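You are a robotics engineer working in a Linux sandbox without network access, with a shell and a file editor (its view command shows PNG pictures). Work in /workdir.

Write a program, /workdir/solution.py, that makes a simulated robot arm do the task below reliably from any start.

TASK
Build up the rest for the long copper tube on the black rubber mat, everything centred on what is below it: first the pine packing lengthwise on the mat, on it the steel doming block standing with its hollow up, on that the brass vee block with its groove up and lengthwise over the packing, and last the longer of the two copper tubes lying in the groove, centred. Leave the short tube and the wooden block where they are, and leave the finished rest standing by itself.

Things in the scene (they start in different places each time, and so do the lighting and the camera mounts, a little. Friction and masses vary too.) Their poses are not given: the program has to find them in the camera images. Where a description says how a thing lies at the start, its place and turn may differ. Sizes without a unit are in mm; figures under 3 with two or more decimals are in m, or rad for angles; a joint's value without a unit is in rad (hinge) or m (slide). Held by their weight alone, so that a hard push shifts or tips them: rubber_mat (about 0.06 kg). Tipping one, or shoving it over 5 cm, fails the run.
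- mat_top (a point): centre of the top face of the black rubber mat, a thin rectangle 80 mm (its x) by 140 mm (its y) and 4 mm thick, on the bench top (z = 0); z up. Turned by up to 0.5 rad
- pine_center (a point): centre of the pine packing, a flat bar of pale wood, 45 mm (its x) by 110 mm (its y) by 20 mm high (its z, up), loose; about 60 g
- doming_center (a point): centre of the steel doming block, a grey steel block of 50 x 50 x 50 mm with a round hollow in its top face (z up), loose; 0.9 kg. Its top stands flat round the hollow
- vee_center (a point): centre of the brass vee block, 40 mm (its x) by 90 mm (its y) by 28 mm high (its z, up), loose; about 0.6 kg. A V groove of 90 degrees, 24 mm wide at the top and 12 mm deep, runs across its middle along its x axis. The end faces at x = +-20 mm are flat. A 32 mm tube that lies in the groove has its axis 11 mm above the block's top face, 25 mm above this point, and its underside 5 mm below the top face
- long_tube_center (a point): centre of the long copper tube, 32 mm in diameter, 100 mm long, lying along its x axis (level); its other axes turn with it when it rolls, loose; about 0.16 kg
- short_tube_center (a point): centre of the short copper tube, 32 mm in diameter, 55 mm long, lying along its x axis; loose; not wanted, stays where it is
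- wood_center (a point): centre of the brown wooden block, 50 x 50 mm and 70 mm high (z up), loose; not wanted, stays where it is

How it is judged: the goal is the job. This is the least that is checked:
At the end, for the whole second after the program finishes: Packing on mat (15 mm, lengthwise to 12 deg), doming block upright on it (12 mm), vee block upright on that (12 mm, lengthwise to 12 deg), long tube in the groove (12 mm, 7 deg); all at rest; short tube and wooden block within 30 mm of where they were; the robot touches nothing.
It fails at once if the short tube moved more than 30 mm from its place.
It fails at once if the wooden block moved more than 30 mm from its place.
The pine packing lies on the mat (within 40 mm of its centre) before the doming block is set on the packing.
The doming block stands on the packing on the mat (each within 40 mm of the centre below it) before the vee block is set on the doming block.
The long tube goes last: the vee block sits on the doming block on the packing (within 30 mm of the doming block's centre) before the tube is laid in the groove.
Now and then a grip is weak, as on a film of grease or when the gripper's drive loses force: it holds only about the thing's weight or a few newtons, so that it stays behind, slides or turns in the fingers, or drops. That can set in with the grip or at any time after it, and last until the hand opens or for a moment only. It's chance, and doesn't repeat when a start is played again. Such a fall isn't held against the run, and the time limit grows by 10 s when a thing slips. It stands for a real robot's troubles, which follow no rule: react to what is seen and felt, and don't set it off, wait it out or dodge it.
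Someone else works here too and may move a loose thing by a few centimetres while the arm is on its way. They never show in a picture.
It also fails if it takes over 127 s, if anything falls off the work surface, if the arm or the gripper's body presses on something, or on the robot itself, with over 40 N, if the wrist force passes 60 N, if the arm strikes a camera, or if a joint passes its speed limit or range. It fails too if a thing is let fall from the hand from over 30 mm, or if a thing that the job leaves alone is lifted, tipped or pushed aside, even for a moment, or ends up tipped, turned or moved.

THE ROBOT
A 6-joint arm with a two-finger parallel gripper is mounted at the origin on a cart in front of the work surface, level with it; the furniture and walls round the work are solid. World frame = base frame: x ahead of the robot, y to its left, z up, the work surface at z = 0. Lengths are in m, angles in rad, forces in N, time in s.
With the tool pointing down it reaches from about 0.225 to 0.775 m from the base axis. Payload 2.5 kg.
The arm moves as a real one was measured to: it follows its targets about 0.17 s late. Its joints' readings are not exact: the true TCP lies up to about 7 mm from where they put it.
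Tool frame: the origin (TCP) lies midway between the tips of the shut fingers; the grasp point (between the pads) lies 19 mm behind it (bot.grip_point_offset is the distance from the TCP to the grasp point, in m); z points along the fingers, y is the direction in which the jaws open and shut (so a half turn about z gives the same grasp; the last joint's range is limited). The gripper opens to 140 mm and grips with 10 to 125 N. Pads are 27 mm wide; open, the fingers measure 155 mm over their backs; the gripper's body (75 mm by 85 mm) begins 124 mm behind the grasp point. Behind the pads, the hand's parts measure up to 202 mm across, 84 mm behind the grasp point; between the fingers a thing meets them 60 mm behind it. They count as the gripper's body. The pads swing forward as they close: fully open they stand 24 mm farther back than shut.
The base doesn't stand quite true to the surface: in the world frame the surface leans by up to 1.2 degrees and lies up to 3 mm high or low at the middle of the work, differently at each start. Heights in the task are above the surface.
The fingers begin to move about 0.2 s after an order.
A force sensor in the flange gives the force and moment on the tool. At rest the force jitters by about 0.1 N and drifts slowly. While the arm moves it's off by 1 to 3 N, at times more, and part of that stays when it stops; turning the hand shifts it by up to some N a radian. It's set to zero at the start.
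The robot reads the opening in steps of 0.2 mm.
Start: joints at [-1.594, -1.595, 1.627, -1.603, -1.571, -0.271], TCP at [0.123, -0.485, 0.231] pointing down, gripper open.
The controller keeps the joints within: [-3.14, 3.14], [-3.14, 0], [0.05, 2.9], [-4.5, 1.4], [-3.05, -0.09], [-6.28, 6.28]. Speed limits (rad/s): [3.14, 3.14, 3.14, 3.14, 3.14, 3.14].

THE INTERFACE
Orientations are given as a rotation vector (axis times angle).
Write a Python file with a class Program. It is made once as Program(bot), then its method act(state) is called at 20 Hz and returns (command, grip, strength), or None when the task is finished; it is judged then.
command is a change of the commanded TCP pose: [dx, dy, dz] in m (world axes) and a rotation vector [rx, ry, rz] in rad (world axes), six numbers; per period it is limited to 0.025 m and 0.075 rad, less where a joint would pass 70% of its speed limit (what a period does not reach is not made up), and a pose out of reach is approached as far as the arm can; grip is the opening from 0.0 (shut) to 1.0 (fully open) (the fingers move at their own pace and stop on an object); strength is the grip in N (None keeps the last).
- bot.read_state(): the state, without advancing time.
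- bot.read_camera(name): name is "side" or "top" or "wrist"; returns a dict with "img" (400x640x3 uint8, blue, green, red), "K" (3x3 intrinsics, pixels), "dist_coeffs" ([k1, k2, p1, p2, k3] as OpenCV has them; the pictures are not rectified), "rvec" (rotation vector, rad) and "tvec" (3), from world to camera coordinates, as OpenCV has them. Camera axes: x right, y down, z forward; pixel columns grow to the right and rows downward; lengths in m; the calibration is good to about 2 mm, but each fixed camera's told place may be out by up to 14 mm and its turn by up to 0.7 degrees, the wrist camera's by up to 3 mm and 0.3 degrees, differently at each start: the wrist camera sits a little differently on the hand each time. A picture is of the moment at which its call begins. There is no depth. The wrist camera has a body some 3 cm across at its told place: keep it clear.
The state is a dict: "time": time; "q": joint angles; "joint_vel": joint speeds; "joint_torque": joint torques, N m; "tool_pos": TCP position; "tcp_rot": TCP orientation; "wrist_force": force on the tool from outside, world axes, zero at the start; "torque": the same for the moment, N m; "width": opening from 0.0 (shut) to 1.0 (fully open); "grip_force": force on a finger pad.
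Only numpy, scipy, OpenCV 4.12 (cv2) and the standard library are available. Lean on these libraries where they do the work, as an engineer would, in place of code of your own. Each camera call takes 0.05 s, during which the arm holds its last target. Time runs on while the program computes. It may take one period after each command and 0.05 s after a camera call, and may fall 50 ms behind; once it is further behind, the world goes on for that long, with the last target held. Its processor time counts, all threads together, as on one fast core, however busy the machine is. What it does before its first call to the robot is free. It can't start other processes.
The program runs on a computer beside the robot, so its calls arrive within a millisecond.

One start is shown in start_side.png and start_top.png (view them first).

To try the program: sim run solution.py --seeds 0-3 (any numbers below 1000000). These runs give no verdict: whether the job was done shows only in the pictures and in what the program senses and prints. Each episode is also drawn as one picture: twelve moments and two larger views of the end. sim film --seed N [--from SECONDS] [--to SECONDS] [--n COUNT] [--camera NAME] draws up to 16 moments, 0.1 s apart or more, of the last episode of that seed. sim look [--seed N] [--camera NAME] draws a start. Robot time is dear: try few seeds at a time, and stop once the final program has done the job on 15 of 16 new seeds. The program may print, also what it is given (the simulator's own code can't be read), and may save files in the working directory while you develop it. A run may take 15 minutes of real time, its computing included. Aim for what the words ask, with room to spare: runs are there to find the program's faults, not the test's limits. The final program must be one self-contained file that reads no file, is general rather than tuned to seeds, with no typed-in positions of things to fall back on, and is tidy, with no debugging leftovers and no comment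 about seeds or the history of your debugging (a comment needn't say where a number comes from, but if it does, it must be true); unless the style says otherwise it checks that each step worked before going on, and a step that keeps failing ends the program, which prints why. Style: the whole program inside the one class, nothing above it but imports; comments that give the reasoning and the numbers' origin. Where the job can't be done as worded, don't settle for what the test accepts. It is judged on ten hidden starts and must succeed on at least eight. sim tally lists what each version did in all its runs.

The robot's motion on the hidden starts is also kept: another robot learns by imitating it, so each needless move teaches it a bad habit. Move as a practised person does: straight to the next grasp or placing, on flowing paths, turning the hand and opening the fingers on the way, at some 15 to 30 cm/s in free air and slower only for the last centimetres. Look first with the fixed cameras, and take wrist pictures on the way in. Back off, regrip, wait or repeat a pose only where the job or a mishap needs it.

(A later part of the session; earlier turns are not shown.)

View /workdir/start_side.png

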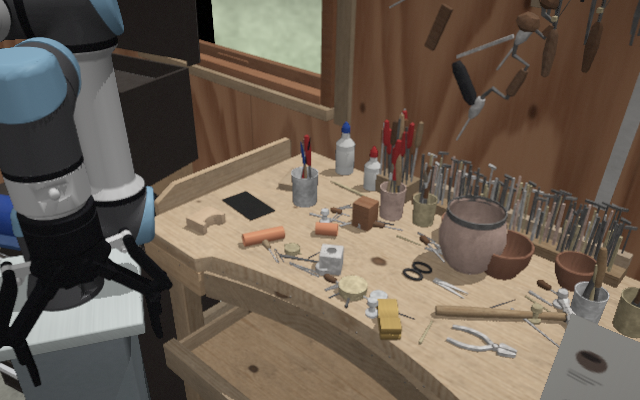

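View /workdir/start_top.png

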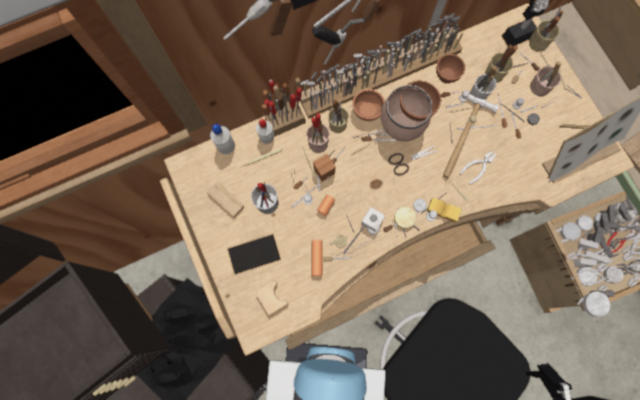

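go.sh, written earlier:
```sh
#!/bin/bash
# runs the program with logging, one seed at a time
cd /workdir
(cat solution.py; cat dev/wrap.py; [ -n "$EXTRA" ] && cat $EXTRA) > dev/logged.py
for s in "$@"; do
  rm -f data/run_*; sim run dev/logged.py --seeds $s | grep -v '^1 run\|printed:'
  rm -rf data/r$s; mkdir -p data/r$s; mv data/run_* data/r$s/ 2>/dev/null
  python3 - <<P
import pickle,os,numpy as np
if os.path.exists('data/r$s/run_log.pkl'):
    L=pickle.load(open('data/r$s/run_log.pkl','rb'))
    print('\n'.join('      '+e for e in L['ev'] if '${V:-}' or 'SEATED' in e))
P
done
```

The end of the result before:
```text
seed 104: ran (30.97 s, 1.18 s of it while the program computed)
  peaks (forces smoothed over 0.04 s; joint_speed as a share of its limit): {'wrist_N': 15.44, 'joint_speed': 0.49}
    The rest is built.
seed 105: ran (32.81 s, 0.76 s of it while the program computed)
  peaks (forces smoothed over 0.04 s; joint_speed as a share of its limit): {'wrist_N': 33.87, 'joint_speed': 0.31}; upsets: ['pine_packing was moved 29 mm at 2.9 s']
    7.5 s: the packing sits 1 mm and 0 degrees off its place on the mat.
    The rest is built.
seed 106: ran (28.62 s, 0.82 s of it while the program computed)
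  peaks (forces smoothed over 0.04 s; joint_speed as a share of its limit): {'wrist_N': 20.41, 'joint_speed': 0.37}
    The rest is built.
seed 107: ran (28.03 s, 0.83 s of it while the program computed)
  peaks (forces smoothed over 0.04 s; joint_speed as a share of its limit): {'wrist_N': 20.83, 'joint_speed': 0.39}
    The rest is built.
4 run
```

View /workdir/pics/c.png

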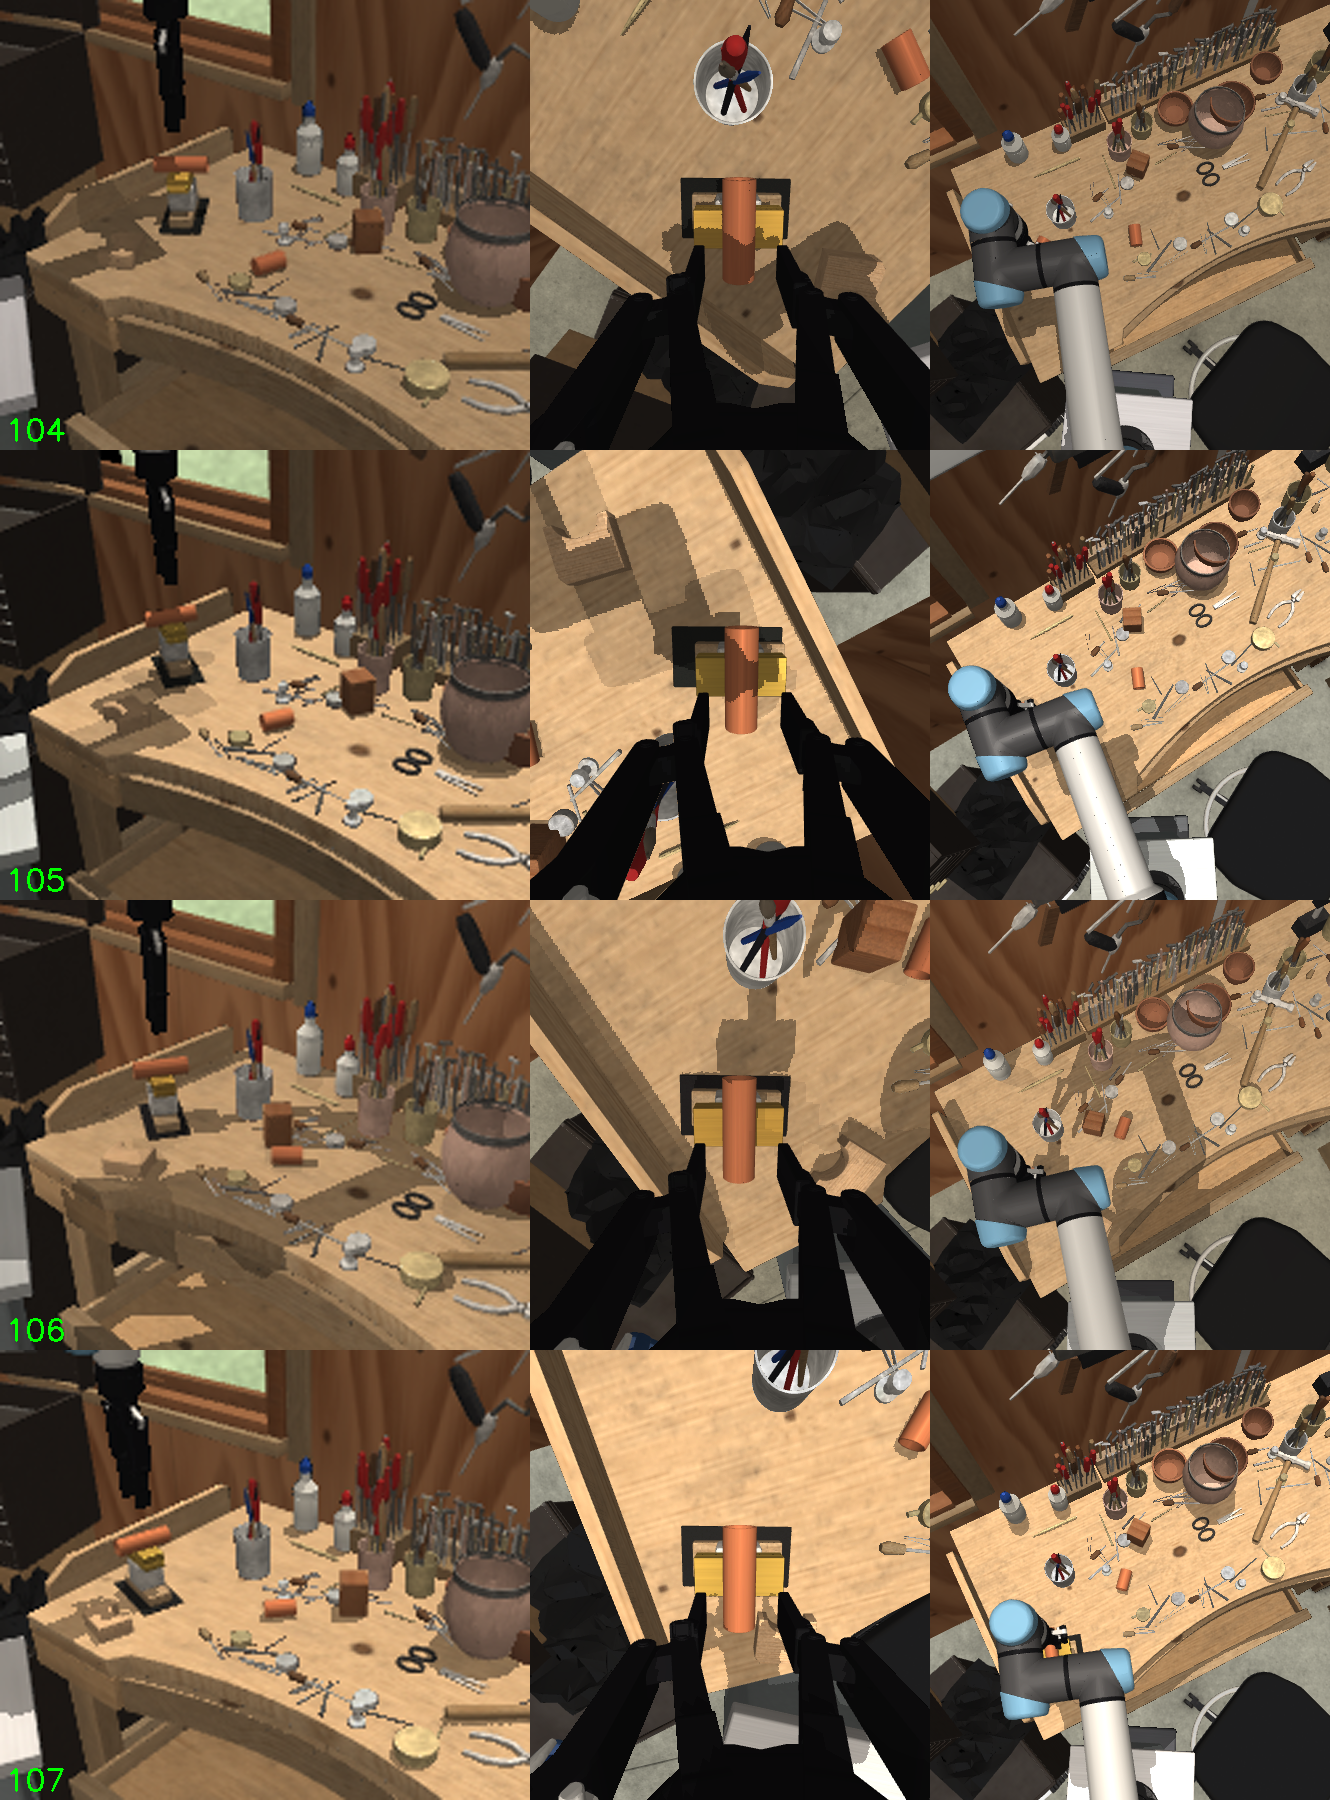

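```bash
cd /workdir && V=1 dev/go.sh 105 | cut -c1-190 | head -24; python3 dev/show.py 105 4 11.5 f | grep " mat \| packing" | grep -v "packing.*\[.* .* .* .* .*\] sight.*xx" | cut -c1-130;  python3 dev/show.py 105 5.0 10.2 p
```

View /workdir/pics/c.png

```text
seed 105: ran (29.82 s, 0.62 s of it while the program computed)
  peaks (forces smoothed over 0.04 s; joint_speed as a share of its limit): {'wrist_N': 13.21, 'joint_speed': 0.43}; upsets: ['pine_packing was moved 29 mm at 2.9 s']
    The rest is built.
seed 105 drawn, picture: /workdir/pics/film_99_105.png
      0.00 fly None [122.6, -484.7, 231.2, -1323.0] [445.2, 58.6, 4.6, -1309.0] bow [-0.0, 0.0] h 0.115 len 0.63 cost 1.54 namespace(turn=0.0, span=0.045, play=0.03, cost=0.0)
      4.08   end touch False hand-goal [-0.5, -0.3, 10.2] goal [459.0, 60.6, 8.0, -1289.7] inhand 
      4.42 fly packing [459.0, 60.6, 8.0, -1289.7] [470.0, 309.0, 20.6, -1570.8] bow [-0.0, 0.0] h 0.090 len 0.25 cost 0.53 namespace(turn=0.0, span=0.045, play=0.03, cost=0.0)
      7.97   end touch True hand-goal [-0.0, -0.1, -2.4] goal [455.6, 291.5, 14.9, -1558.4] inhand [0.1, 0.0, 6.3, 0.0, 1.9]
      8.62   SEATED packing [0.1, -0.1, -1.6, 5.9] touch -2.4
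      8.62 fly None [455.6, 291.5, 65.8, -1558.4] [601.5, 366.5, 13.2, -1570.8] bow [-0.0, 0.0] h 0.115 len 0.16 cost 0.97 namespace(turn=0.0, span=0.05, play=0.03, cost=0.0)
      10.28   end touch False hand-goal [0.1, 0.0, 12.2] goal [597.5, 365.7, 17.2, -1535.6] inhand 
      10.62 fly doming block [597.5, 365.7, 17.4, -1535.6] [455.7, 291.3, 43.6, -1552.5] bow [0.0, -0.0] h 0.098 len 0.16 cost 0.46 namespace(turn=0.0, span=0.05, play=0.03, cost=0.0)
      13.12   end touch True hand-goal [-0.5, -0.2, -23.8] goal [455.5, 289.9, 66.2, -1549.8] inhand [-0.2, 0.0, 11.3, 0.0, -5.2]
      13.72   SEATED doming block [-0.4, -0.7, 0.1, 0.1] touch -23.8
      13.72 fly None [455.5, 289.9, 85.9, -1549.8] [632.0, -74.9, 6.0, -1178.1] bow [-45.0, -21.8] h 0.115 len 0.42 cost 1.68 namespace(turn=0.0, span=0.04, play=0.03, cost=0.0)
      16.12   end touch False hand-goal [0.0, 0.0, 9.4] goal [632.0, -78.6, 11.5, -1223.5] inhand 
      16.48 fly vee block [632.0, -78.6, 11.5, -1223.5] [455.2, 289.5, 86.6, -1549.8] bow [-22.5, -10.8] h 0.117 len 0.41 cost 0.86 namespace(turn=0.0, span=0.04, play=0.03, cost=0.0)
      19.82   end touch True hand-goal [-0.3, -0.1, -0.3] goal [455.2, 288.8, 86.9, -1549.8] inhand [-0.6, 0.0, 7.7, 0.0, -11.9]
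      20.43   SEATED vee block [-0.1, -0.1, -0.1, 4.0] touch -0.3
      20.43 fly None [455.2, 288.8, 130.1, -1549.8] [669.4, -204.9, 14.9, -136.3] bow [-22.9, -9.9] h 0.128 len 0.54 cost 2.02 namespace(turn=0.0, span=0.032, play=0.03, cost=0.0)
      23.32   end touch False hand-goal [0.3, 0.0, 11.2] goal [667.1, -206.2, 14.7, -136.3] inhand 
      23.68 fly long tube [667.1, -206.2, 14.7, -136.3] [455.1, 289.4, 112.9, 25.0] bow [-0.0, -0.0] h 0.143 len 0.54 cost 1.03 namespace(turn=0.0, span=0.032, play=0.03, cost=0.0)
      27.68   end touch True hand-goal [0.1, -0.0, -1.0] goal [454.8, 288.1, 112.4, 40.3] inhand [-0.5, 0.0, 7.5, 0.0, -34.1]
      28.52   SEATED long tube [0.5, -0.1, -1.2, -0.7] touch -1.0
4.47 packing [ 0.459  0.061  0.008 -1.29 ] [  458.7    60.6    13.4 -1295.4     2. ] sight 0.59 match 0.93
4.67 packing [ 0.459  0.061  0.015 -1.29 ] [  458.3    60.7    19.9 -1293.5    -0.3] sight 0.59 match 0.93
4.88 packing [ 0.459  0.061  0.041 -1.29 ] [  458.6    61.     46.1 -1288.9     4.8] sight 0.59 match 0.93
5.08 packing [ 0.46   0.072  0.074 -1.303] [  459.8    72.     78.7 -1305.2     6.1] sight 0.59 match 0.93
5.28 packing [ 0.462  0.105  0.088 -1.341] [  461.4   105.     94.1 -1340.3    13.8] sight 0.59 match 0.83
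5.47 packing [ 0.464  0.155  0.089 -1.397] [  463.7   155.4    94.2 -1393.9    18.1] sight 0.59 match 0.86
5.47 mat [ 0.464  0.155  0.089 -1.397] None
5.47 mat [ 0.464  0.155  0.089 -1.397] None
5.67 packing [ 0.466  0.209  0.09  -1.458] [  466.9   208.7    95.3 -1460.7     9.3] sight 0.62 match 0.93
5.67 mat [ 0.466  0.209  0.09  -1.458] None
5.67 mat [ 0.466  0.209  0.09  -1.458] None
5.88 packing [ 0.469  0.26   0.088 -1.516] [  468.4   260.4    93.3 -1514.1     8.7] sight 0.59 match 0.86
5.88 mat [ 0.469  0.26   0.088 -1.516] None
5.88 mat [ 0.469  0.26   0.088 -1.516] None
6.08 packing [ 0.47   0.295  0.069 -1.555] [  469.5   295.2    74.9 -1550.3     8. ] sight 0.59 match 0.93
6.08 mat [ 0.47   0.295  0.069 -1.555] [ 466.8  309.     1.3 1562. ] sight 0.24 match 0.89
6.08 mat [ 0.47   0.295  0.069 -1.555] [ 455.6  273.5    6.8 1596.8] sight 0.50 match 0.29
6.28 packing [ 0.47   0.307  0.046 -1.569] [  469.8   307.2    51.6 -1573.1     9. ] sight 0.59 match 0.93
6.28 mat [ 0.47   0.307  0.046 -1.569] [ 474.8  308.5    2.3 1559.3] sight 0.37 match 0.29
6.28 mat [ 0.47   0.307  0.046 -1.569] [ 455.4  291.4    7.6 1587.8] sight 0.45 match 1.00
6.47 packing [ 0.469  0.307  0.037 -1.569] [  468.6   306.9    43.9 -1566.7    -0.5] sight 0.59 match 1.00
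6.47 mat [ 0.469  0.307  0.037 -1.569] [ 455.9  291.4   10.  1581.5] sight 0.45 match 1.00
6.67 packing [ 0.46   0.297  0.034 -1.561] [  460.4   296.8    40.6 -1560.1    -3.1] sight 0.59 match 1.00
6.67 mat [ 0.46   0.297  0.034 -1.561] [ 455.6  291.4    9.5 1583.2] sight 0.47 match 1.00
8.32 packing [ 0.456  0.291  0.013 -1.558] [  455.7   291.3    19.5 -1552.3] sight 1.00 match 1.00
8.32 packing [ 0.456  0.291  0.013 -1.558] [  455.7   291.3    19.5 -1552.4] sight 1.00 match 1.00
8.53 packing [ 0.455  0.291  0.024 -1.558] [  455.7   291.3    19.8 -1552.6] sight 1.00 match 1.00
10.72 packing [ 0.598  0.366  0.018 -1.536] [  454.2   290.     17.3 -1552.9] sight 1.00 match 1.00
10.93 packing [ 0.597  0.365  0.027 -1.536] [  454.6   290.1    18.2 -1552.7] sight 1.00 match 1.00
11.12 packing [ 0.595  0.364  0.058 -1.536] [  455.1   290.     19.2 -1551.1] sight 1.00 match 1.00
11.32 packing [ 0.579  0.355  0.087 -1.538] [  455.1   289.7    19.5 -1550.9] sight 1.00 match 1.00
```

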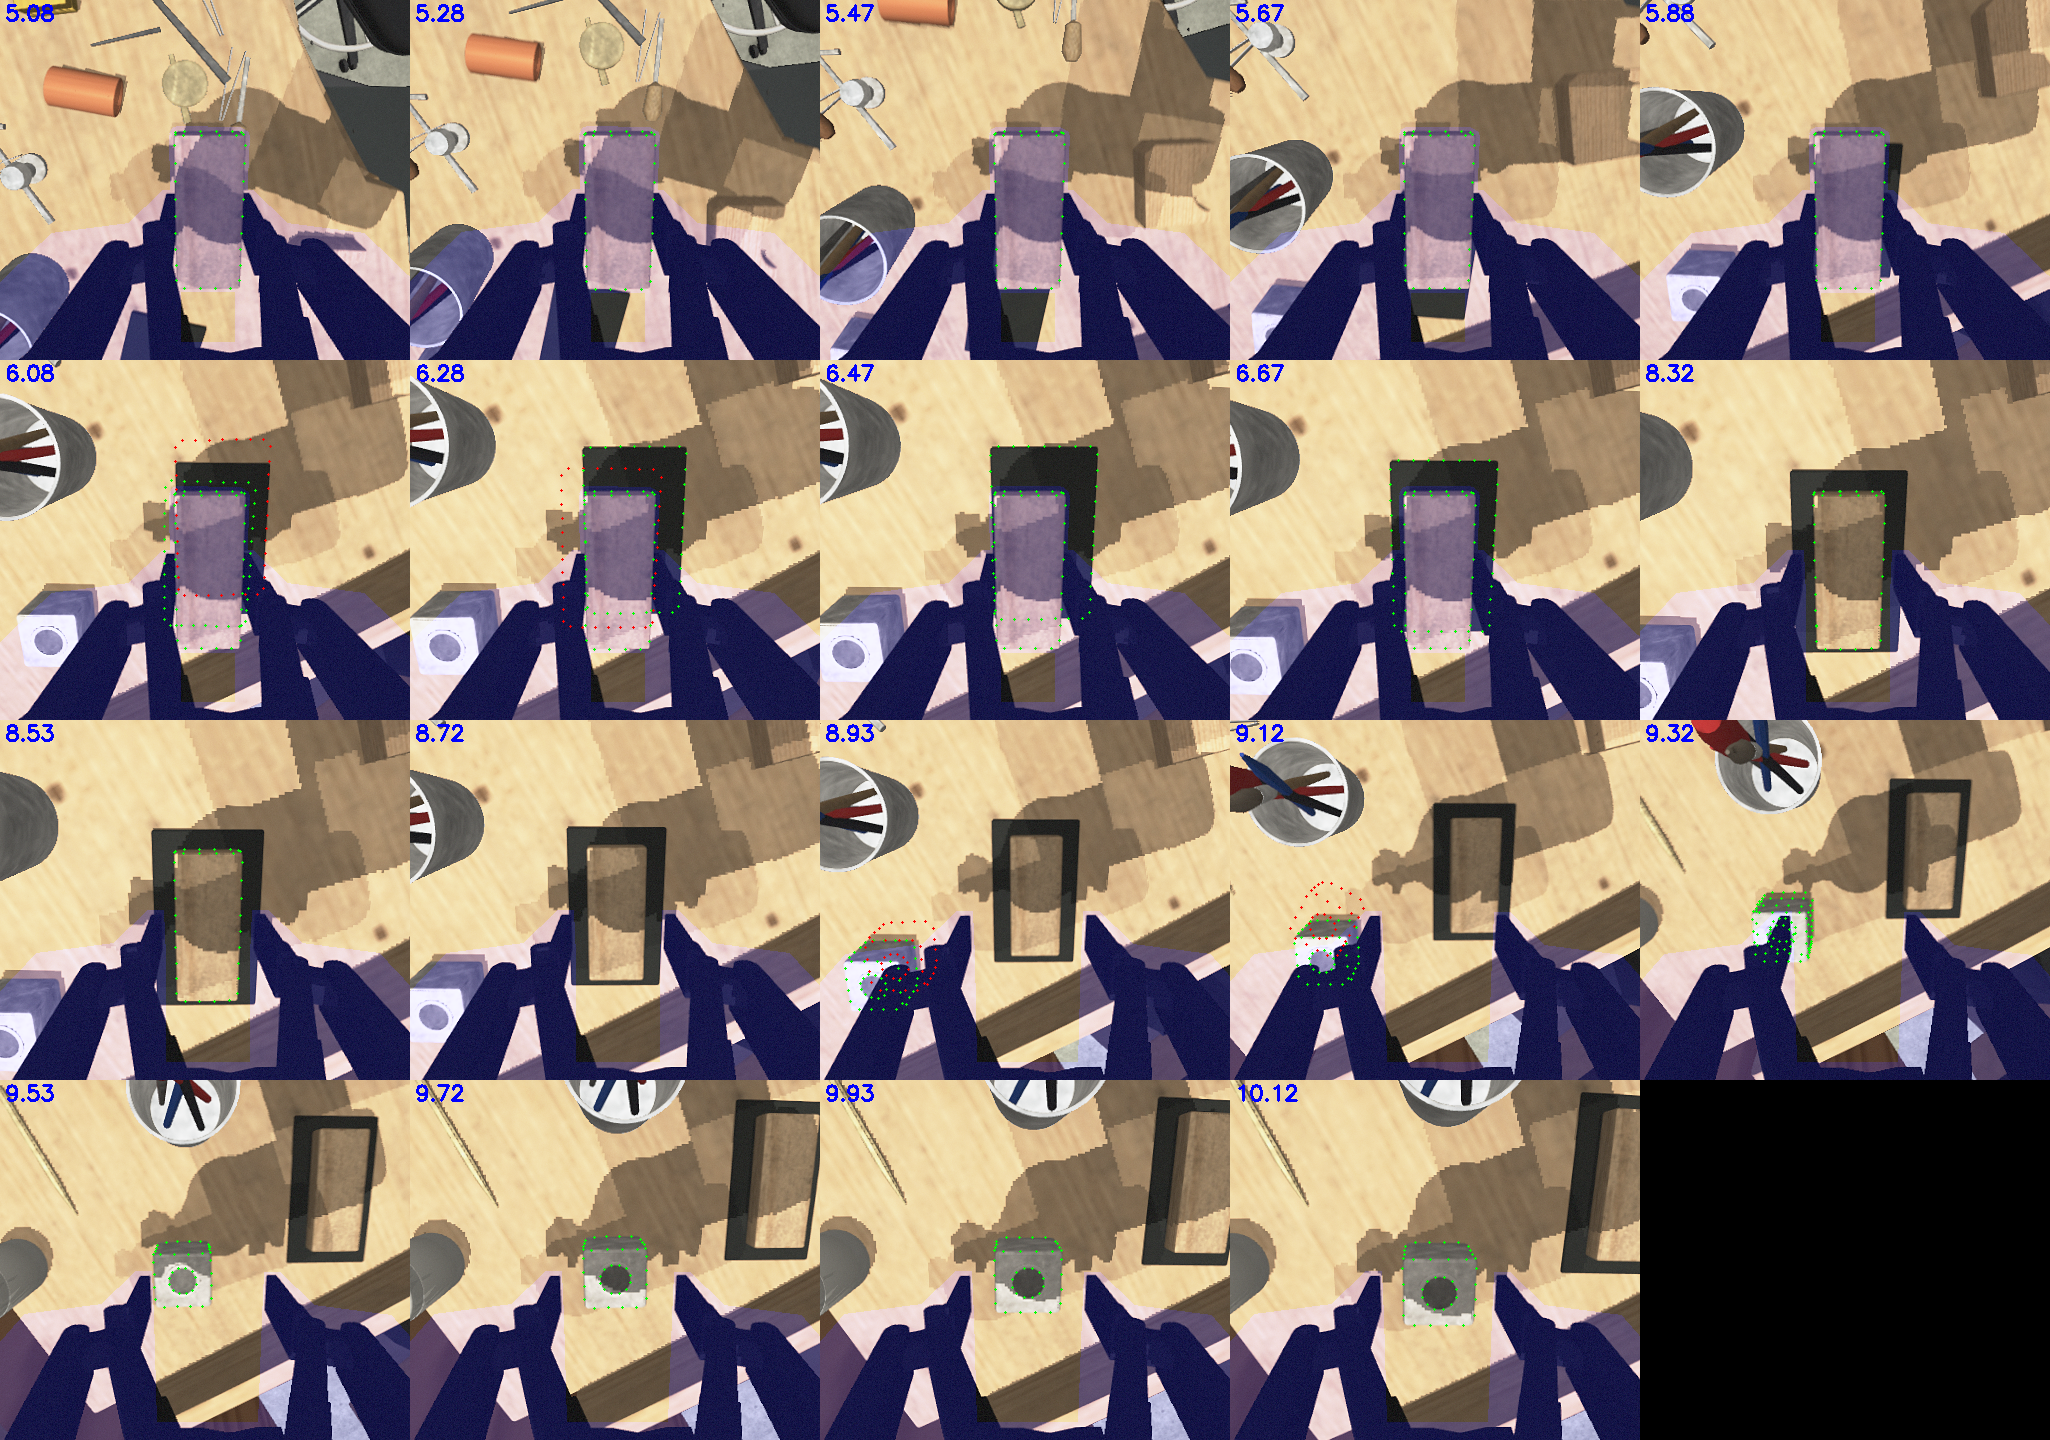

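```bash
cd /workdir && cp solution.py dev/v_before105.py && cat > /tmp/e.py <<'E'
import sys; sys.path.insert(0,'dev'); from ed import rep
rep('''        best = self.fit(view, name, thing.pose, self.SPREAD)
        if not best or best.matched < 0.85 or not thing.sightings:
            other = self.locate(view, name, thing.pose, 0.06, thing.pose[3] + np.arange(-4, 5) * 0.12, 0.002)
            enough = 0.25 if partly_hidden and not thing.sightings else 0.7
''','''        # A few edges can be matched by shadows, so until most of it has been seen, every picture is searched.
        best = self.fit(view, name, thing.pose, self.SPREAD)
        if not best or best.matched < 0.85 or not thing.known:
            other = self.locate(view, name, thing.pose, 0.06, thing.pose[3] + np.arange(-4, 5) * 0.12, 0.002)
            enough = 0.25 if partly_hidden and not thing.known else 0.7
''')
rep('''            thing.doubts += best.in_sight > 0.6 and best.matched < 0.5
            return
''','''            if thing.sightings and not thing.known:
                self.forget(name, thing.pose)
            thing.doubts += best.in_sight > 0.6 and best.matched < 0.5
            return
''')
rep('''            if best.in_sight < 0.6 and self.uncertainty(name)[:2].max() < 0.002:
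''','''            if best.in_sight < 0.6 and thing.known:
''')
rep('''        thing.sightings += 1
''','''        thing.sightings += 1
        thing.known |= best.in_sight >= 0.6
''')
rep('''        thing.sightings, thing.seen, thing.doubts, thing.lost = 0, 0.0, 0, False
''','''        thing.sightings, thing.seen, thing.doubts = 0, 0.0, 0
        thing.known = thing.lost = False
''')
rep('''        if thing.mapped is not None:
            self.shift_map(thing)''','''        if thing.mapped is not None and (thing.known or thing.sightings >= 2):
            self.shift_map(thing)''')
rep('''            if other.mapped is not None and not other.lost:''','''            if other.mapped is not None and not other.lost and not other.sightings:''')
rep('''        try:
            yield from self.set_down(name, seat, look,
                                     lambda: self.uncertainty(support)[:2].max() < 0.003 and below.doubts < 3)
''','''        def trusted():
            return below.sightings >= 2 and below.doubts < 3 and self.uncertainty(support)[:2].max() < 0.003

        try:
            yield from self.set_down(name, seat, look, trusted)
''')
rep('''            watch(view)

        try:''','''            watch(view)

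        def check(view):
            self.track(view, name)
            # The mat may so far have been seen only past the load.
            if not self.things["mat"].known:
                self.hide(view, name, thing.pose)
                self.track(view, "mat", partly_hidden=True)

        try:''')
rep('''        yield from self.rise(top + 0.07, look=lambda view: self.track(view, name),
                             until=lambda: thing.sightings >= 2 and self.target[2] > clear)''','''        yield from self.rise(top + 0.07, check, until=lambda: thing.sightings >= 2 and self.target[2] > clear)''')
rep('''            if not self.things["mat"].known:''','''            if name == "packing":''')
rep('''            raise self.Mishap(f"the {name} sits {1000 * shift:.0f} mm and {np.degrees(askew):.0f} degrees "
                              f"off its place on the {support}")''','''            raise self.Mishap(f"the {name} is off its place on the {support} by {1000 * shift:.0f} mm sideways, "
                              f"{1000 * height:.0f} mm in height and {np.degrees(askew):.0f} degrees")''')
E
python3 /tmp/e.py; cat > dev/tmat.py <<'E'
import sys; sys.argv+=['']*4
exec(open('dev/show.py').read().split("if __name__=='__main__':\n    s=")[0].replace("open('solution.py')","open(sys.argv[2] or 'solution.py')"))
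if sys.argv[2]: exec(open(sys.argv[2]).read())
from types import SimpleNamespace as NS
rng=np.random.default_rng(0)
for s in eval(sys.argv[1]):
    L,P=load(s); ev=L['ev']
    i=max(k for k,e in enumerate(ev) if e.split()[1:3]==['fly','packing']); t0,t1,t2=(float(ev[i+k].split()[0]) for k in range(3))
    pine=[r.pose for k,t,n,g,r in L['fits'] if n=='packing' and t1<t<=t2 and r][-1]
    p=Program(None); post=[v for v in P if t1<v.time<=t2]
    for v in post: p.hide(v,'packing',pine)
    F=[p.fit(v,'mat',pine-[0,0,.012,0],p.SPREAD) for v in post]; true=F[-1].pose
    V=[v for v in P if t0<v.time<t1]; first=[];last=[];never=0;T=[];after=[]
    for k in range(25):
        p=Program(None); p.things['mat']=th=NS(mapped=None,home=None); p.state={'time':0}
        g=true+np.r_[rng.uniform(-.02,.02,2),0,rng.uniform(-.07,.07)]; g[2]=.002; p.forget('mat',g); f=None
        for v in V:
            t=time.time(); p.track(v,'mat',True); T.append(time.time()-t)
            ok=p.uncertainty('mat')[:2].max()<.003 and (sys.argv[2] or th.sightings>=2)
            if ok and v.hand[2]<.08: f=max(f or 0,np.hypot(*(th.pose-true)[:2]))
        if not ok: never+=1; continue
        first.append(f or 0); last.append(abs(th.pose-true)[:3])
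        for v in post: p.track(v,'mat',True)
        after.append(np.hypot(*(th.pose-true)[:2]))
    print(s,f'post sight {F[-1].in_sight:.2f} m {F[-1].matched:.2f} pine-mat',((pine-true)[:3]*1e3).round(1),'untrusted',never,f'worst trusted {max(first,default=0)*1e3:.1f} last',(np.max(last,0)*1e3).round(1) if last else '',f'after {max(after,default=0)*1e3:.1f} t {max(T)*1e3:.0f}ms')
E
export OMP_NUM_THREADS=1; S="[105,2,7,8,9,10,11,12,13,15,16,20,21,22,25,31,41,45,47]"; python3 dev/tmat.py "$S" dev/v_before105.py > /tmp/a & python3 dev/tmat.py "$S" >/tmp/b; wait; cat /tmp/a; echo; cat /tmp/b
```

```text
105 post sight 0.45 m 1.00 pine-mat [-0.  -0.3  9.8] untrusted 8 worst trusted 16.0 last [ 4.4 15.4 18.8] after 15.4 t 42ms
2 post sight 0.74 m 1.00 pine-mat [ 0.5 -0.2 10.9] untrusted 0 worst trusted 2.4 last [0.1 0.2 0.9] after 0.0 t 27ms
7 post sight 0.45 m 1.00 pine-mat [-0.3 -0.7 11.9] untrusted 0 worst trusted 13.5 last [0.2 0.1 0.6] after 0.1 t 28ms
8 post sight 0.45 m 1.00 pine-mat [-0.  -0.  10.1] untrusted 6 worst trusted 15.0 last [ 3.9 14.5  1. ] after 15.0 t 27ms
9 post sight 0.45 m 1.00 pine-mat [ 0.1 -0.2  7.9] untrusted 0 worst trusted 0.3 last [0.  0.1 0.2] after 0.1 t 26ms
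10 post sight 0.45 m 1.00 pine-mat [-0.2 -0.2 10. ] untrusted 0 worst trusted 0.7 last [0.3 0.1 0.7] after 0.1 t 25ms
11 post sight 0.45 m 1.00 pine-mat [-0.2 -0.4 11. ] untrusted 0 worst trusted 1.3 last [0.1 0.1 1.5] after 0.1 t 27ms
12 post sight 0.45 m 1.00 pine-mat [-0.1 -0.4 10.7] untrusted 0 worst trusted 0.2 last [0.1 0.1 0.1] after 0.1 t 24ms
13 post sight 0.68 m 1.00 pine-mat [-0.   0.  10.4] untrusted 0 worst trusted 1.6 last [0.2 0.  0.3] after 0.1 t 25ms
15 post sight 0.45 m 1.00 pine-mat [ 0.2  0.2 11.4] untrusted 0 worst trusted 1.4 last [0.2 0.4 2. ] after 0.1 t 24ms
16 post sight 0.45 m 1.00 pine-mat [-0.  -0.2  8.7] untrusted 0 worst trusted 0.1 last [0.1 0.  0.4] after 0.1 t 22ms
20 post sight 0.45 m 1.00 pine-mat [-0.1  0.1  8.7] untrusted 0 worst trusted 1.4 last [0.  0.  0.3] after 0.0 t 21ms
21 post sight 0.45 m 1.00 pine-mat [ 0.1  0.1 11.1] untrusted 0 worst trusted 1.0 last [0.2 0.3 1.8] after 0.1 t 24ms
22 post sight 0.45 m 1.00 pine-mat [-0.  -0.2  9.5] untrusted 0 worst trusted 0.3 last [0.1 0.1 0.1] after 0.1 t 23ms
25 post sight 0.45 m 1.00 pine-mat [ 0.2 -0.4  9.8] untrusted 0 worst trusted 0.5 last [0.1 0.1 0.7] after 0.1 t 22ms
31 post sight 0.45 m 1.00 pine-mat [-0.2 -0.3 10.8] untrusted 0 worst trusted 14.2 last [0.2 0.1 0.6] after 0.1 t 23ms
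41 post sight 0.45 m 1.00 pine-mat [-0.2  0.1  9. ] untrusted 0 worst trusted 0.2 last [0.1 0.1 0.2] after 0.1 t 24ms
45 post sight 0.45 m 1.00 pine-mat [ 0.1  0.  10.2] untrusted 0 worst trusted 0.2 last [0.  0.1 0.2] after 0.1 t 25ms
47 post sight 0.42 m 1.00 pine-mat [-0.3 -0.2 10. ] untrusted 0 worst trusted 2.2 last [0.1 0.1 1.3] after 0.0 t 27ms

105 post sight 0.45 m 1.00 pine-mat [-0.  -0.3  9.8] untrusted 11 worst trusted 14.7 last [ 4.4 14.7 18.8] after 4.5 t 41ms
2 post sight 0.74 m 1.00 pine-mat [ 0.5 -0.2 10.9] untrusted 0 worst trusted 2.4 last [0.1 0.1 0.9] after 0.0 t 28ms
7 post sight 0.45 m 1.00 pine-mat [-0.3 -0.7 11.9] untrusted 0 worst trusted 10.7 last [0.2 0.1 0.4] after 0.1 t 27ms
8 post sight 0.45 m 1.00 pine-mat [-0.  -0.  10.1] untrusted 10 worst trusted 0.3 last [0.2 0.2 0.6] after 0.1 t 26ms
9 post sight 0.45 m 1.00 pine-mat [ 0.1 -0.2  7.9] untrusted 0 worst trusted 0.1 last [0.  0.1 0.2] after 0.1 t 26ms
10 post sight 0.45 m 1.00 pine-mat [-0.2 -0.2 10. ] untrusted 0 worst trusted 0.7 last [0.3 0.1 0.7] after 0.1 t 25ms
11 post sight 0.45 m 1.00 pine-mat [-0.2 -0.4 11. ] untrusted 0 worst trusted 1.3 last [0.1 0.1 1.5] after 0.1 t 26ms
12 post sight 0.45 m 1.00 pine-mat [-0.1 -0.4 10.7] untrusted 0 worst trusted 0.2 last [0.1 0.1 0.1] after 0.1 t 25ms
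13 post sight 0.68 m 1.00 pine-mat [-0.   0.  10.4] untrusted 0 worst trusted 0.7 last [0.2 0.  0.3] after 0.1 t 24ms
15 post sight 0.45 m 1.00 pine-mat [ 0.2  0.2 11.4] untrusted 0 worst trusted 0.4 last [0.2 0.4 2. ] after 0.1 t 24ms
16 post sight 0.45 m 1.00 pine-mat [-0.  -0.2  8.7] untrusted 0 worst trusted 0.1 last [0.1 0.  0.4] after 0.1 t 23ms
20 post sight 0.45 m 1.00 pine-mat [-0.1  0.1  8.7] untrusted 0 worst trusted 0.1 last [0.  0.  0.3] after 0.0 t 25ms
21 post sight 0.45 m 1.00 pine-mat [ 0.1  0.1 11.1] untrusted 0 worst trusted 1.0 last [0.2 0.3 1.8] after 0.1 t 24ms
22 post sight 0.45 m 1.00 pine-mat [-0.  -0.2  9.5] untrusted 0 worst trusted 0.2 last [0.1 0.2 0.1] after 0.1 t 26ms
25 post sight 0.45 m 1.00 pine-mat [ 0.2 -0.4  9.8] untrusted 0 worst trusted 0.2 last [0.1 0.1 0.7] after 0.1 t 28ms
31 post sight 0.45 m 1.00 pine-mat [-0.2 -0.3 10.8] untrusted 0 worst trusted 13.3 last [0.2 0.1 0.6] after 0.1 t 26ms
41 post sight 0.45 m 1.00 pine-mat [-0.2  0.1  9. ] untrusted 0 worst trusted 0.1 last [0.1 0.1 0.2] after 0.1 t 26ms
45 post sight 0.45 m 1.00 pine-mat [ 0.1  0.  10.2] untrusted 0 worst trusted 0.1 last [0.  0.1 0.2] after 0.1 t 28ms
47 post sight 0.42 m 1.00 pine-mat [-0.3 -0.2 10. ] untrusted 0 worst trusted 2.2 last [0.1 0.1 1.3] after 0.0 t 29ms
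```

```bash
cd /workdir && cat > dev/tmat2.py <<'E'
import sys; sys.argv+=['']*4
exec(open('dev/show.py').read().split("if __name__=='__main__':\n    s=")[0])
rng=np.random.default_rng(0); rows=[]
for s in eval(sys.argv[1]):
    L,P=load(s); ev=L['ev']
    i=max(k for k,e in enumerate(ev) if e.split()[1:3]==['fly','packing']); t0,t1,t2=(float(ev[i+k].split()[0]) for k in range(3))
    pine=[r.pose for k,t,n,g,r in L['fits'] if n=='packing' and t1<t<=t2 and r][-1]
    p=Program(None); post=[v for v in P if t1<v.time<=t2]
    for v in post: p.hide(v,'packing',pine)
    true=p.fit(post[-1],'mat',pine-[0,0,.012,0],p.SPREAD).pose; ims=[]
    for v in [v for v in P if t0<v.time<t1][-4:]+post[:1]:
        o=''
        for k in range(4):
            g=true+np.r_[rng.uniform(-.02,.02,2),0,rng.uniform(-.07,.07)]; g[2]=.002
            sc,q=p.search(v,'mat',g,.06,g[3]+np.arange(-4,5)*.12,.002); f=p.fit(v,'mat',q,p.SPREAD)
            o+=f' | {sc:.2f} {((q-true)*1e3).round().astype(int)}'+(f'>{((f.pose-true)*1e3).round().astype(int)} s{f.in_sight:.2f} m{f.matched:.2f}' if f else '')
        print(s,f'{v.time:.2f}',o)
        lk=p.likeness('mat',p.colour(v.img)-v.bench,v); im=v.img.copy(); im[...,2]=lk*255; im[v.free==0]=(200,100,0); ims.append(im[40:340,170:500])
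    rows.append(np.hstack(ims))
cv2.imwrite('pics/c.png',np.vstack(rows))
E
OMP_NUM_THREADS=1 python3 dev/tmat2.py "[105,8,7,31]"
```

View /workdir/pics/c.png

```text
105 6.08  | 0.50 [ -6 -14  -8 176]>[ -6 -17  -9 144] s0.50 m0.33 | 0.50 [ -6 -14  -8 178]>[ -7 -17 -10 153] s0.50 m0.33 | 0.50 [ -6 -15  -8 126]>[  0 -17  -3  16] s0.50 m0.43 | 0.51 [ -6 -14  -8 170]>[ -6 -17  -9 145] s0.50 m0.33
105 6.28  | 0.56 [ -8  -4  -8 152]>[ -5  -4  -6 102] s0.47 m0.45 | 0.57 [ -6  -3  -8 126]>[-1  0 -3  7] s0.45 m1.00 | 0.56 [-10  -4  -8 174]>[ -8  -4  -3 145] s0.50 m0.42 | 0.57 [ -7  -2  -8 141]>[-5 -3 -5 90] s0.47 m0.36
105 6.47  | 0.55 [-3 -3 -8 70]>[0 0 0 1] s0.45 m1.00 | 0.56 [ -7  -3  -8 141]>[-3 -2 -4 60] s0.47 m0.57 | 0.55 [-5 -3 -8 69]>[0 0 0 1] s0.45 m1.00 | 0.56 [-5 -3 -8 93]>[ 0  0 -2  4] s0.45 m1.00
105 6.67  | 0.50 [   0   76   -8 -299] | 0.48 [-3 -7 -8 95]>[  0 -11  -1   7] s0.53 m0.29 | 0.48 [ -4  -8  -8 105]>[ -1 -10  -1  14] s0.53 m0.29 | 0.49 [ -5  -6  -8 137]>[-1 -1 -1 15] s0.50 m1.00
105 8.32  | 0.48 [-2  0 -8 40]>[ 0  0 -1 -3] s0.39 m1.00 | 0.49 [-1  0 -8 58]>[ 0  0 -1 -3] s0.39 m1.00 | 0.49 [ 1  2 -8 -7]>[ 0  0 -1 -4] s0.39 m1.00 | 0.48 [  2   2  -8 -63]>[ 0  0 -1 -3] s0.39 m1.00
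8 6.61  | 0.61 [ 9  7 -4 63] | 0.61 [ 4  4 -4 24] | 0.61 [  2   5  -4 -19] | 0.61 [ 7  7 -4 60]
8 6.81  | 0.51 [ -1  -4  -4 120] | 0.51 [ 0 -1 -4 69] | 0.51 [ 1 -1 -4 36] | 0.51 [ 1 -1 -4 40]
8 7.01  | 0.48 [ -44   70   -4 -210] | 0.47 [-2 -1 -4 32]>[ 0  1 -1  5] s0.45 m1.00 | 0.54 [ -43   79   -4 -188] | 0.54 [ -42   79   -4 -176]
8 7.21  | 0.53 [ -58   80   -4 -425] | 0.51 [-3 -3 -4 83]>[ 0  0 -1  5] s0.47 m1.00 | 0.52 [ -49   76   -4 -273] | 0.51 [-2 -2 -4 60]>[ 0  0 -1  5] s0.47 m1.00
8 8.86  | 0.55 [ 0  0 -4 16]>[0 0 0 3] s0.45 m1.00 | 0.55 [-2 -1 -4 52]>[0 0 0 3] s0.45 m1.00 | 0.54 [-1 -2 -4 60]>[0 0 0 3] s0.45 m1.00 | 0.54 [  2   1  -4 -61]>[0 0 0 3] s0.45 m1.00
7 6.92  | 0.79 [-4 -1 -7 65]>[-2  0 -4  9] s0.66 m1.00 | 0.79 [-6 -2 -7 84]>[-2  0 -4  9] s0.66 m1.00 | 0.79 [-5 -1 -7 67]>[-2  0 -4  9] s0.66 m1.00 | 0.80 [-4 -2 -7  8]>[-1  0 -4  8] s0.66 m1.00
7 7.12  | 0.65 [ -2  -1  -7 -30]>[-1  0 -3  6] s0.53 m1.00 | 0.66 [-3  0 -7 18]>[-1  0 -3  7] s0.53 m1.00 | 0.65 [-3  1 -7  7]>[-1  0 -3  7] s0.53 m1.00 | 0.65 [-3 -1 -7 70]>[-1  0 -3  8] s0.53 m1.00
7 7.32  | 0.50 [  56   61   -7 -544] | 0.50 [-3  0 -7 46]>[ 0  0 -2  4] s0.42 m1.00 | 0.50 [  0  -1  -7 -59]>[ 0  0 -1  1] s0.42 m1.00 | 0.50 [-2 -1 -7 28]>[ 0  0 -2  4] s0.42 m1.00
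7 7.52  | 0.49 [-2  0 -7 51]>[0 0 0 1] s0.45 m1.00 | 0.49 [  0  -1  -7 -10]>[ 0  0  0 -1] s0.47 m1.00 | 0.49 [-1 -1 -7 39]>[0 0 0 1] s0.45 m1.00 | 0.49 [  1  -1  -7 -69]>[ 0  0  0 -1] s0.47 m1.00
7 9.32  | 0.51 [  2   0  -7 -22]>[ 0  0  0 -1] s0.42 m1.00 | 0.52 [  3   0  -7 -44]>[ 0  0  0 -2] s0.42 m1.00 | 0.51 [-1  0 -7 24]>[ 0  0  0 -1] s0.39 m1.00 | 0.51 [ 0  1 -7 35]>[ 0  0  0 -1] s0.42 m1.00
31 7.80  | 0.73 [ -1  -1  -5 -50]>[-1  0 -2  0] s0.55 m1.00 | 0.73 [ -2  -1  -5 -47]>[-1  0 -2  0] s0.55 m1.00 | 0.74 [-2 -2 -5  9]>[-1  0 -2  1] s0.55 m1.00 | 0.74 [-3  0 -5  4]>[-1  0 -2  0] s0.55 m1.00
31 8.00  | 0.63 [  0   0  -5 -53]>[ 0  0  0 -3] s0.47 m1.00 | 0.63 [-1  0 -5 38]>[ 0  0 -1 -2] s0.47 m1.00 | 0.63 [ -1  -1  -5 -25]>[ 0  0 -1 -3] s0.47 m1.00 | 0.63 [ -1   0  -5 -43]>[ 0  0 -1 -3] s0.47 m1.00
31 8.20  | 0.59 [  1   0  -5 -55]>[ 0  0  0 -1] s0.50 m1.00 | 0.59 [-1  0 -5 34]>[0 0 0 0] s0.50 m1.00 | 0.59 [  1   0  -5 -61]>[ 0  0  0 -1] s0.50 m1.00 | 0.59 [  0   0  -5 -15]>[ 0  0  0 -1] s0.50 m1.00
31 8.40  | 0.58 [-3  0 -5 58]>[ 0  0  0 -1] s0.45 m1.00 | 0.58 [  1  -1  -5 -52]>[ 0  0  0 -2] s0.45 m1.00 | 0.58 [-1 -1 -5 52]>[0 0 0 0] s0.45 m1.00 | 0.58 [  1   0  -5 -47]>[ 0  0  0 -2] s0.45 m1.00
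31 9.75  | 0.60 [-1  1 -5 30]>[0 0 0 0] s0.45 m1.00 | 0.61 [-2  0 -5 41]>[ 0  0  0 -1] s0.45 m1.00 | 0.61 [  1   0  -5 -42]>[ 0  0  0 -1] s0.45 m1.00 | 0.61 [  2   0  -5 -52]>[ 0  0  0 -1] s0.45 m1.00
```

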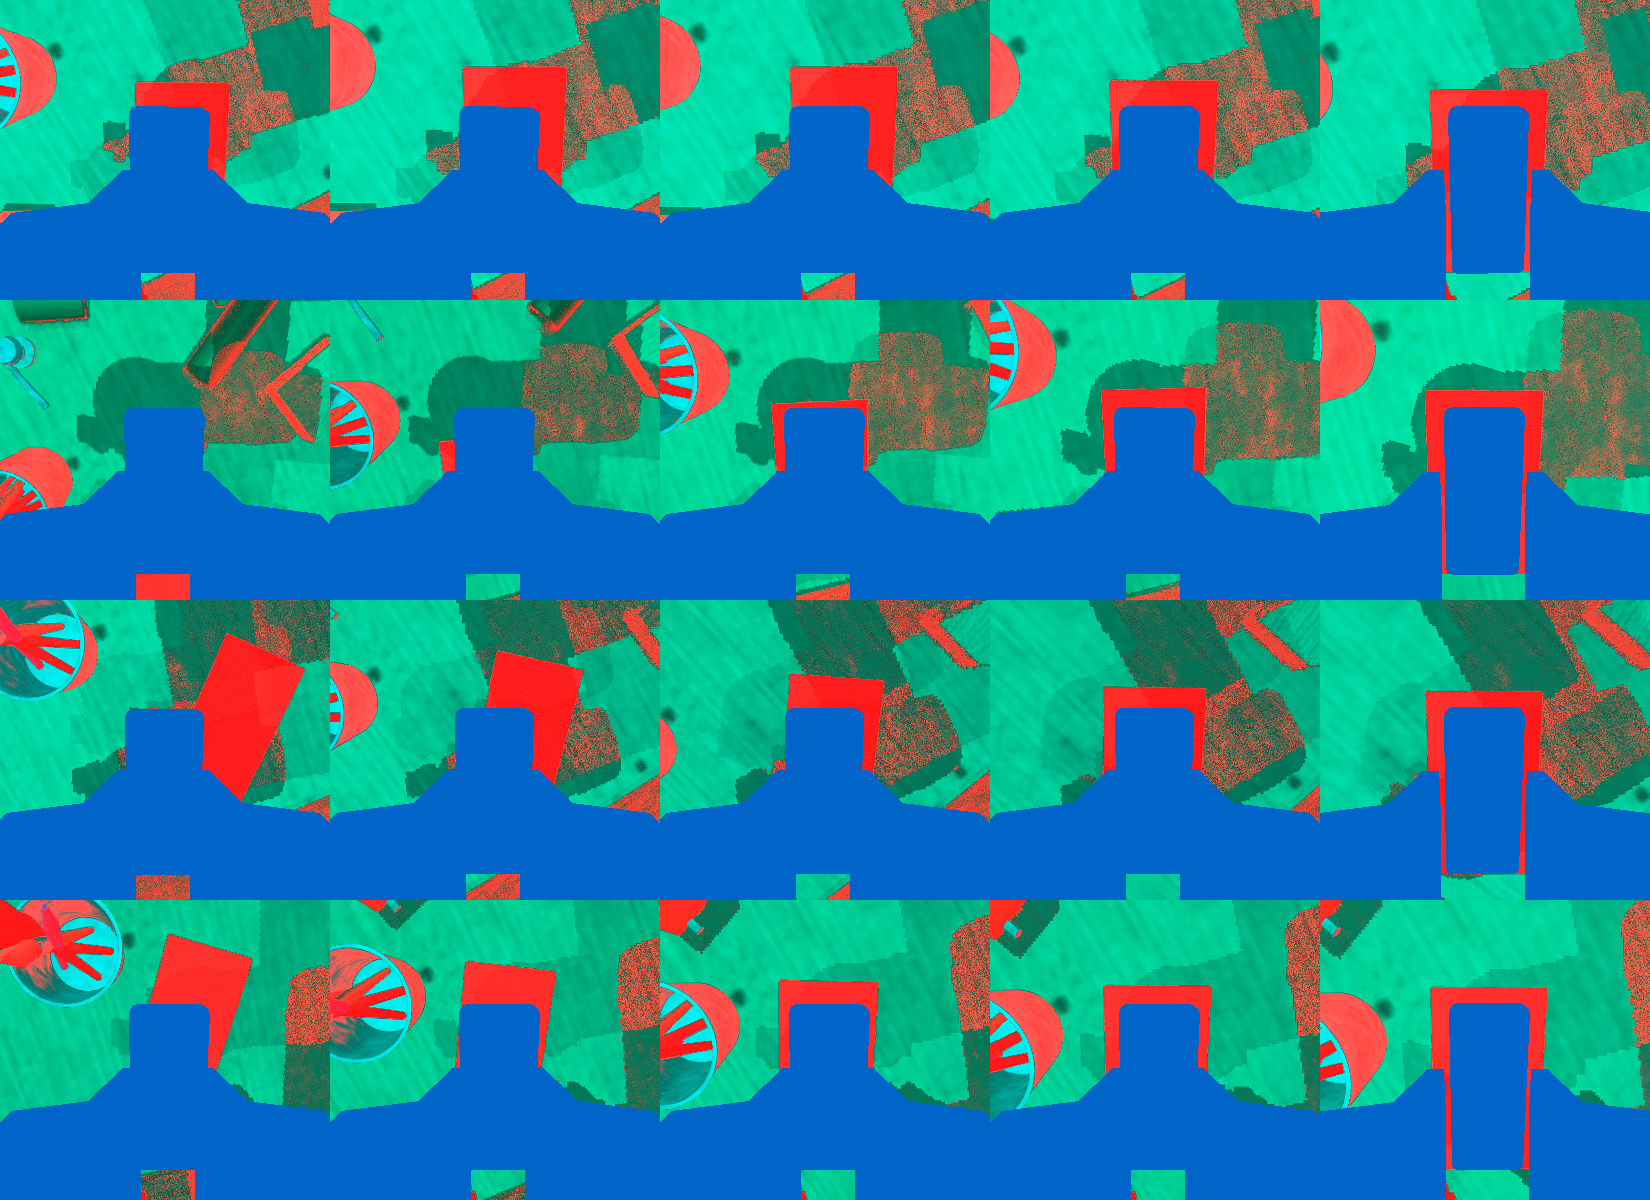

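```bash
cd /workdir && cat > dev/tmat3.py <<'E'
import sys; sys.argv+=['']*4
exec(open('dev/show.py').read().split("if __name__=='__main__':\n    s=")[0])
for s in eval(sys.argv[1]):
    L,P=load(s); ev=L['ev']
    i=max(k for k,e in enumerate(ev) if e.split()[1:3]==['fly','packing']); t0,t1,t2=(float(ev[i+k].split()[0]) for k in range(3))
    pine=[r.pose for k,t,n,g,r in L['fits'] if n=='packing' and t1<t<=t2 and r][-1]
    p=Program(None); post=[v for v in P if t1<v.time<=t2]
    for v in post: p.hide(v,'packing',pine)
    true=p.fit(post[-1],'mat',pine-[0,0,.012,0],p.SPREAD).pose; A=[];B=[]
    for v in [v for v in P if t0<v.time<t1][-5:]+post[:1]:
        m=np.zeros((400,640),np.uint8); cv2.fillPoly(m,[cv2.convexHull(np.int32(p.project(v,p.to_world(true,p.corners('mat')))))],1)
        c=p.colour(v.img)-v.bench; A.append(c[(cv2.erode(m,np.ones((9,9)))>0)&(v.free>0)])
        B.append(c[(cv2.dilate(m,np.ones((9,9)))==0)&(cv2.dilate(m,np.ones((61,61)))>0)&(v.free>0)&(c[...,0]<-.5)])
    A=np.vstack(A);B=np.vstack(B+[np.zeros((1,3))])
    f=lambda X:' '.join(str(np.percentile(X[:,k],[3,50,97]).round(2)) for k in range(3))
    print(s,'mat',f(A),'   shade',f(B),len(B))
E
OMP_NUM_THREADS=1 python3 dev/tmat3.py "[105,2,7,8,9,10,11,12,13,15,16,20,21,22,25,31,41,45,47]"
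```

```text
105 mat [-1.87 -1.66 -1.21] [-0.28 -0.17 -0.07] [-0.34 -0.23 -0.12]    shade [-0.78 -0.7  -0.55] [-0.02  0.01  0.03] [-0.07 -0.04 -0.01] 25845
2 mat [-1.76 -1.29 -1.17] [-0.26 -0.14 -0.04] [-0.39 -0.26 -0.16]    shade [-0.62 -0.55 -0.51] [-0.02  0.    0.03] [-0.06 -0.03  0.  ] 10212
7 mat [-1.96 -1.66 -1.29] [-0.24 -0.1   0.04] [-0.39 -0.25 -0.1 ]    shade [-0.84 -0.63 -0.52] [0.02 0.05 0.08] [-0.06 -0.03  0.  ] 39451
8 mat [-1.75 -1.51 -1.21] [-0.2  -0.12 -0.03] [-0.39 -0.29 -0.21]    shade [-0.7  -0.63 -0.55] [0.03 0.06 0.09] [-0.07 -0.04 -0.01] 10983
9 mat [-1.03 -0.84 -0.78] [-0.09 -0.05 -0.01] [-0.17 -0.11 -0.05]    shade [-1.37 -0.53 -0.5 ] [-0.06 -0.    0.04] [-0.14 -0.02  0.02] 535
10 mat [-1.63 -1.46 -1.15] [-0.27 -0.15 -0.06] [-0.38 -0.27 -0.16]    shade [-0.71 -0.52 -0.5 ] [-0.01  0.02  0.06] [-0.06 -0.02  0.02] 3512
11 mat [-1.58 -1.26 -1.13] [-0.23 -0.15 -0.07] [-0.34 -0.25 -0.17]    shade [-2.37 -1.73 -0.52] [-0.44 -0.02  0.09] [-0.59 -0.17 -0.  ] 53
12 mat [-1.71 -1.54 -1.22] [-0.17 -0.08  0.01] [-0.32 -0.23 -0.14]    shade [-1.23 -0.51 -0.5 ] [0.05 0.08 0.1 ] [-0.05  0.    0.03] 671
13 mat [-1.5  -1.33 -0.98] [-0.06  0.01  0.08] [-0.22 -0.15 -0.08]    shade [-0.65 -0.59 -0.53] [0.05 0.07 0.1 ] [-0.04 -0.01  0.02] 29494
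15 mat [-1.38 -1.23 -0.91] [-0.15 -0.    0.07] [-0.24 -0.12 -0.05]    shade [-0.55 -0.51 -0.5 ] [0.02 0.06 0.1 ] [-0.04 -0.01  0.02] 2346
16 mat [-1.24 -1.   -0.92] [-0.11 -0.07 -0.02] [-0.18 -0.12 -0.06]    shade [-0.86 -0.53 -0.5 ] [-0.04 -0.02  0.01] [-0.06 -0.02  0.01] 1558
20 mat [-1.33 -0.97 -0.89] [-0.15 -0.09 -0.03] [-0.23 -0.16 -0.09]    shade [-0.63 -0.56 -0.51] [-0.04 -0.02  0.01] [-0.07 -0.03  0.01] 7800
21 mat [-1.69 -1.55 -1.16] [-0.22 -0.14 -0.06] [-0.35 -0.26 -0.18]    shade [-0.61 -0.55 -0.51] [-0.01  0.01  0.04] [-0.06 -0.03 -0.  ] 27162
22 mat [-1.9  -1.6  -1.34] [-0.32 -0.19 -0.05] [-0.42 -0.28 -0.14]    shade [-0.78 -0.66 -0.52] [-0.04 -0.01  0.02] [-0.07 -0.03  0.  ] 8411
25 mat [-1.62 -1.33 -1.18] [-0.27 -0.18 -0.1 ] [-0.34 -0.25 -0.16]    shade [-2.39 -1.18 -0.5 ] [-0.51 -0.04  0.02] [-0.54 -0.07  0.  ] 121
31 mat [-1.5  -1.33 -1.2 ] [-0.25 -0.18 -0.11] [-0.34 -0.26 -0.19]    shade [-1.86 -0.79 -0.51] [-0.19 -0.03  0.03] [-0.28 -0.04  0.  ] 1376
41 mat [-1.77 -1.27 -1.18] [-0.27 -0.17 -0.08] [-0.36 -0.26 -0.17]    shade [-0.72 -0.64 -0.58] [-0.05 -0.02  0.  ] [-0.06 -0.03 -0.  ] 14323
45 mat [-1.5  -1.17 -1.08] [-0.25 -0.18 -0.11] [-0.31 -0.24 -0.17]    shade [-2.22 -1.78 -0.53] [-0.47 -0.13  0.06] [-0.59 -0.25  0.  ] 186
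47 mat [-1.65 -1.45 -1.2 ] [-0.27 -0.19 -0.11] [-0.32 -0.24 -0.16]    shade [-0.6  -0.53 -0.5 ] [-0.03 -0.01  0.02] [-0.05 -0.02  0.01] 12455
```

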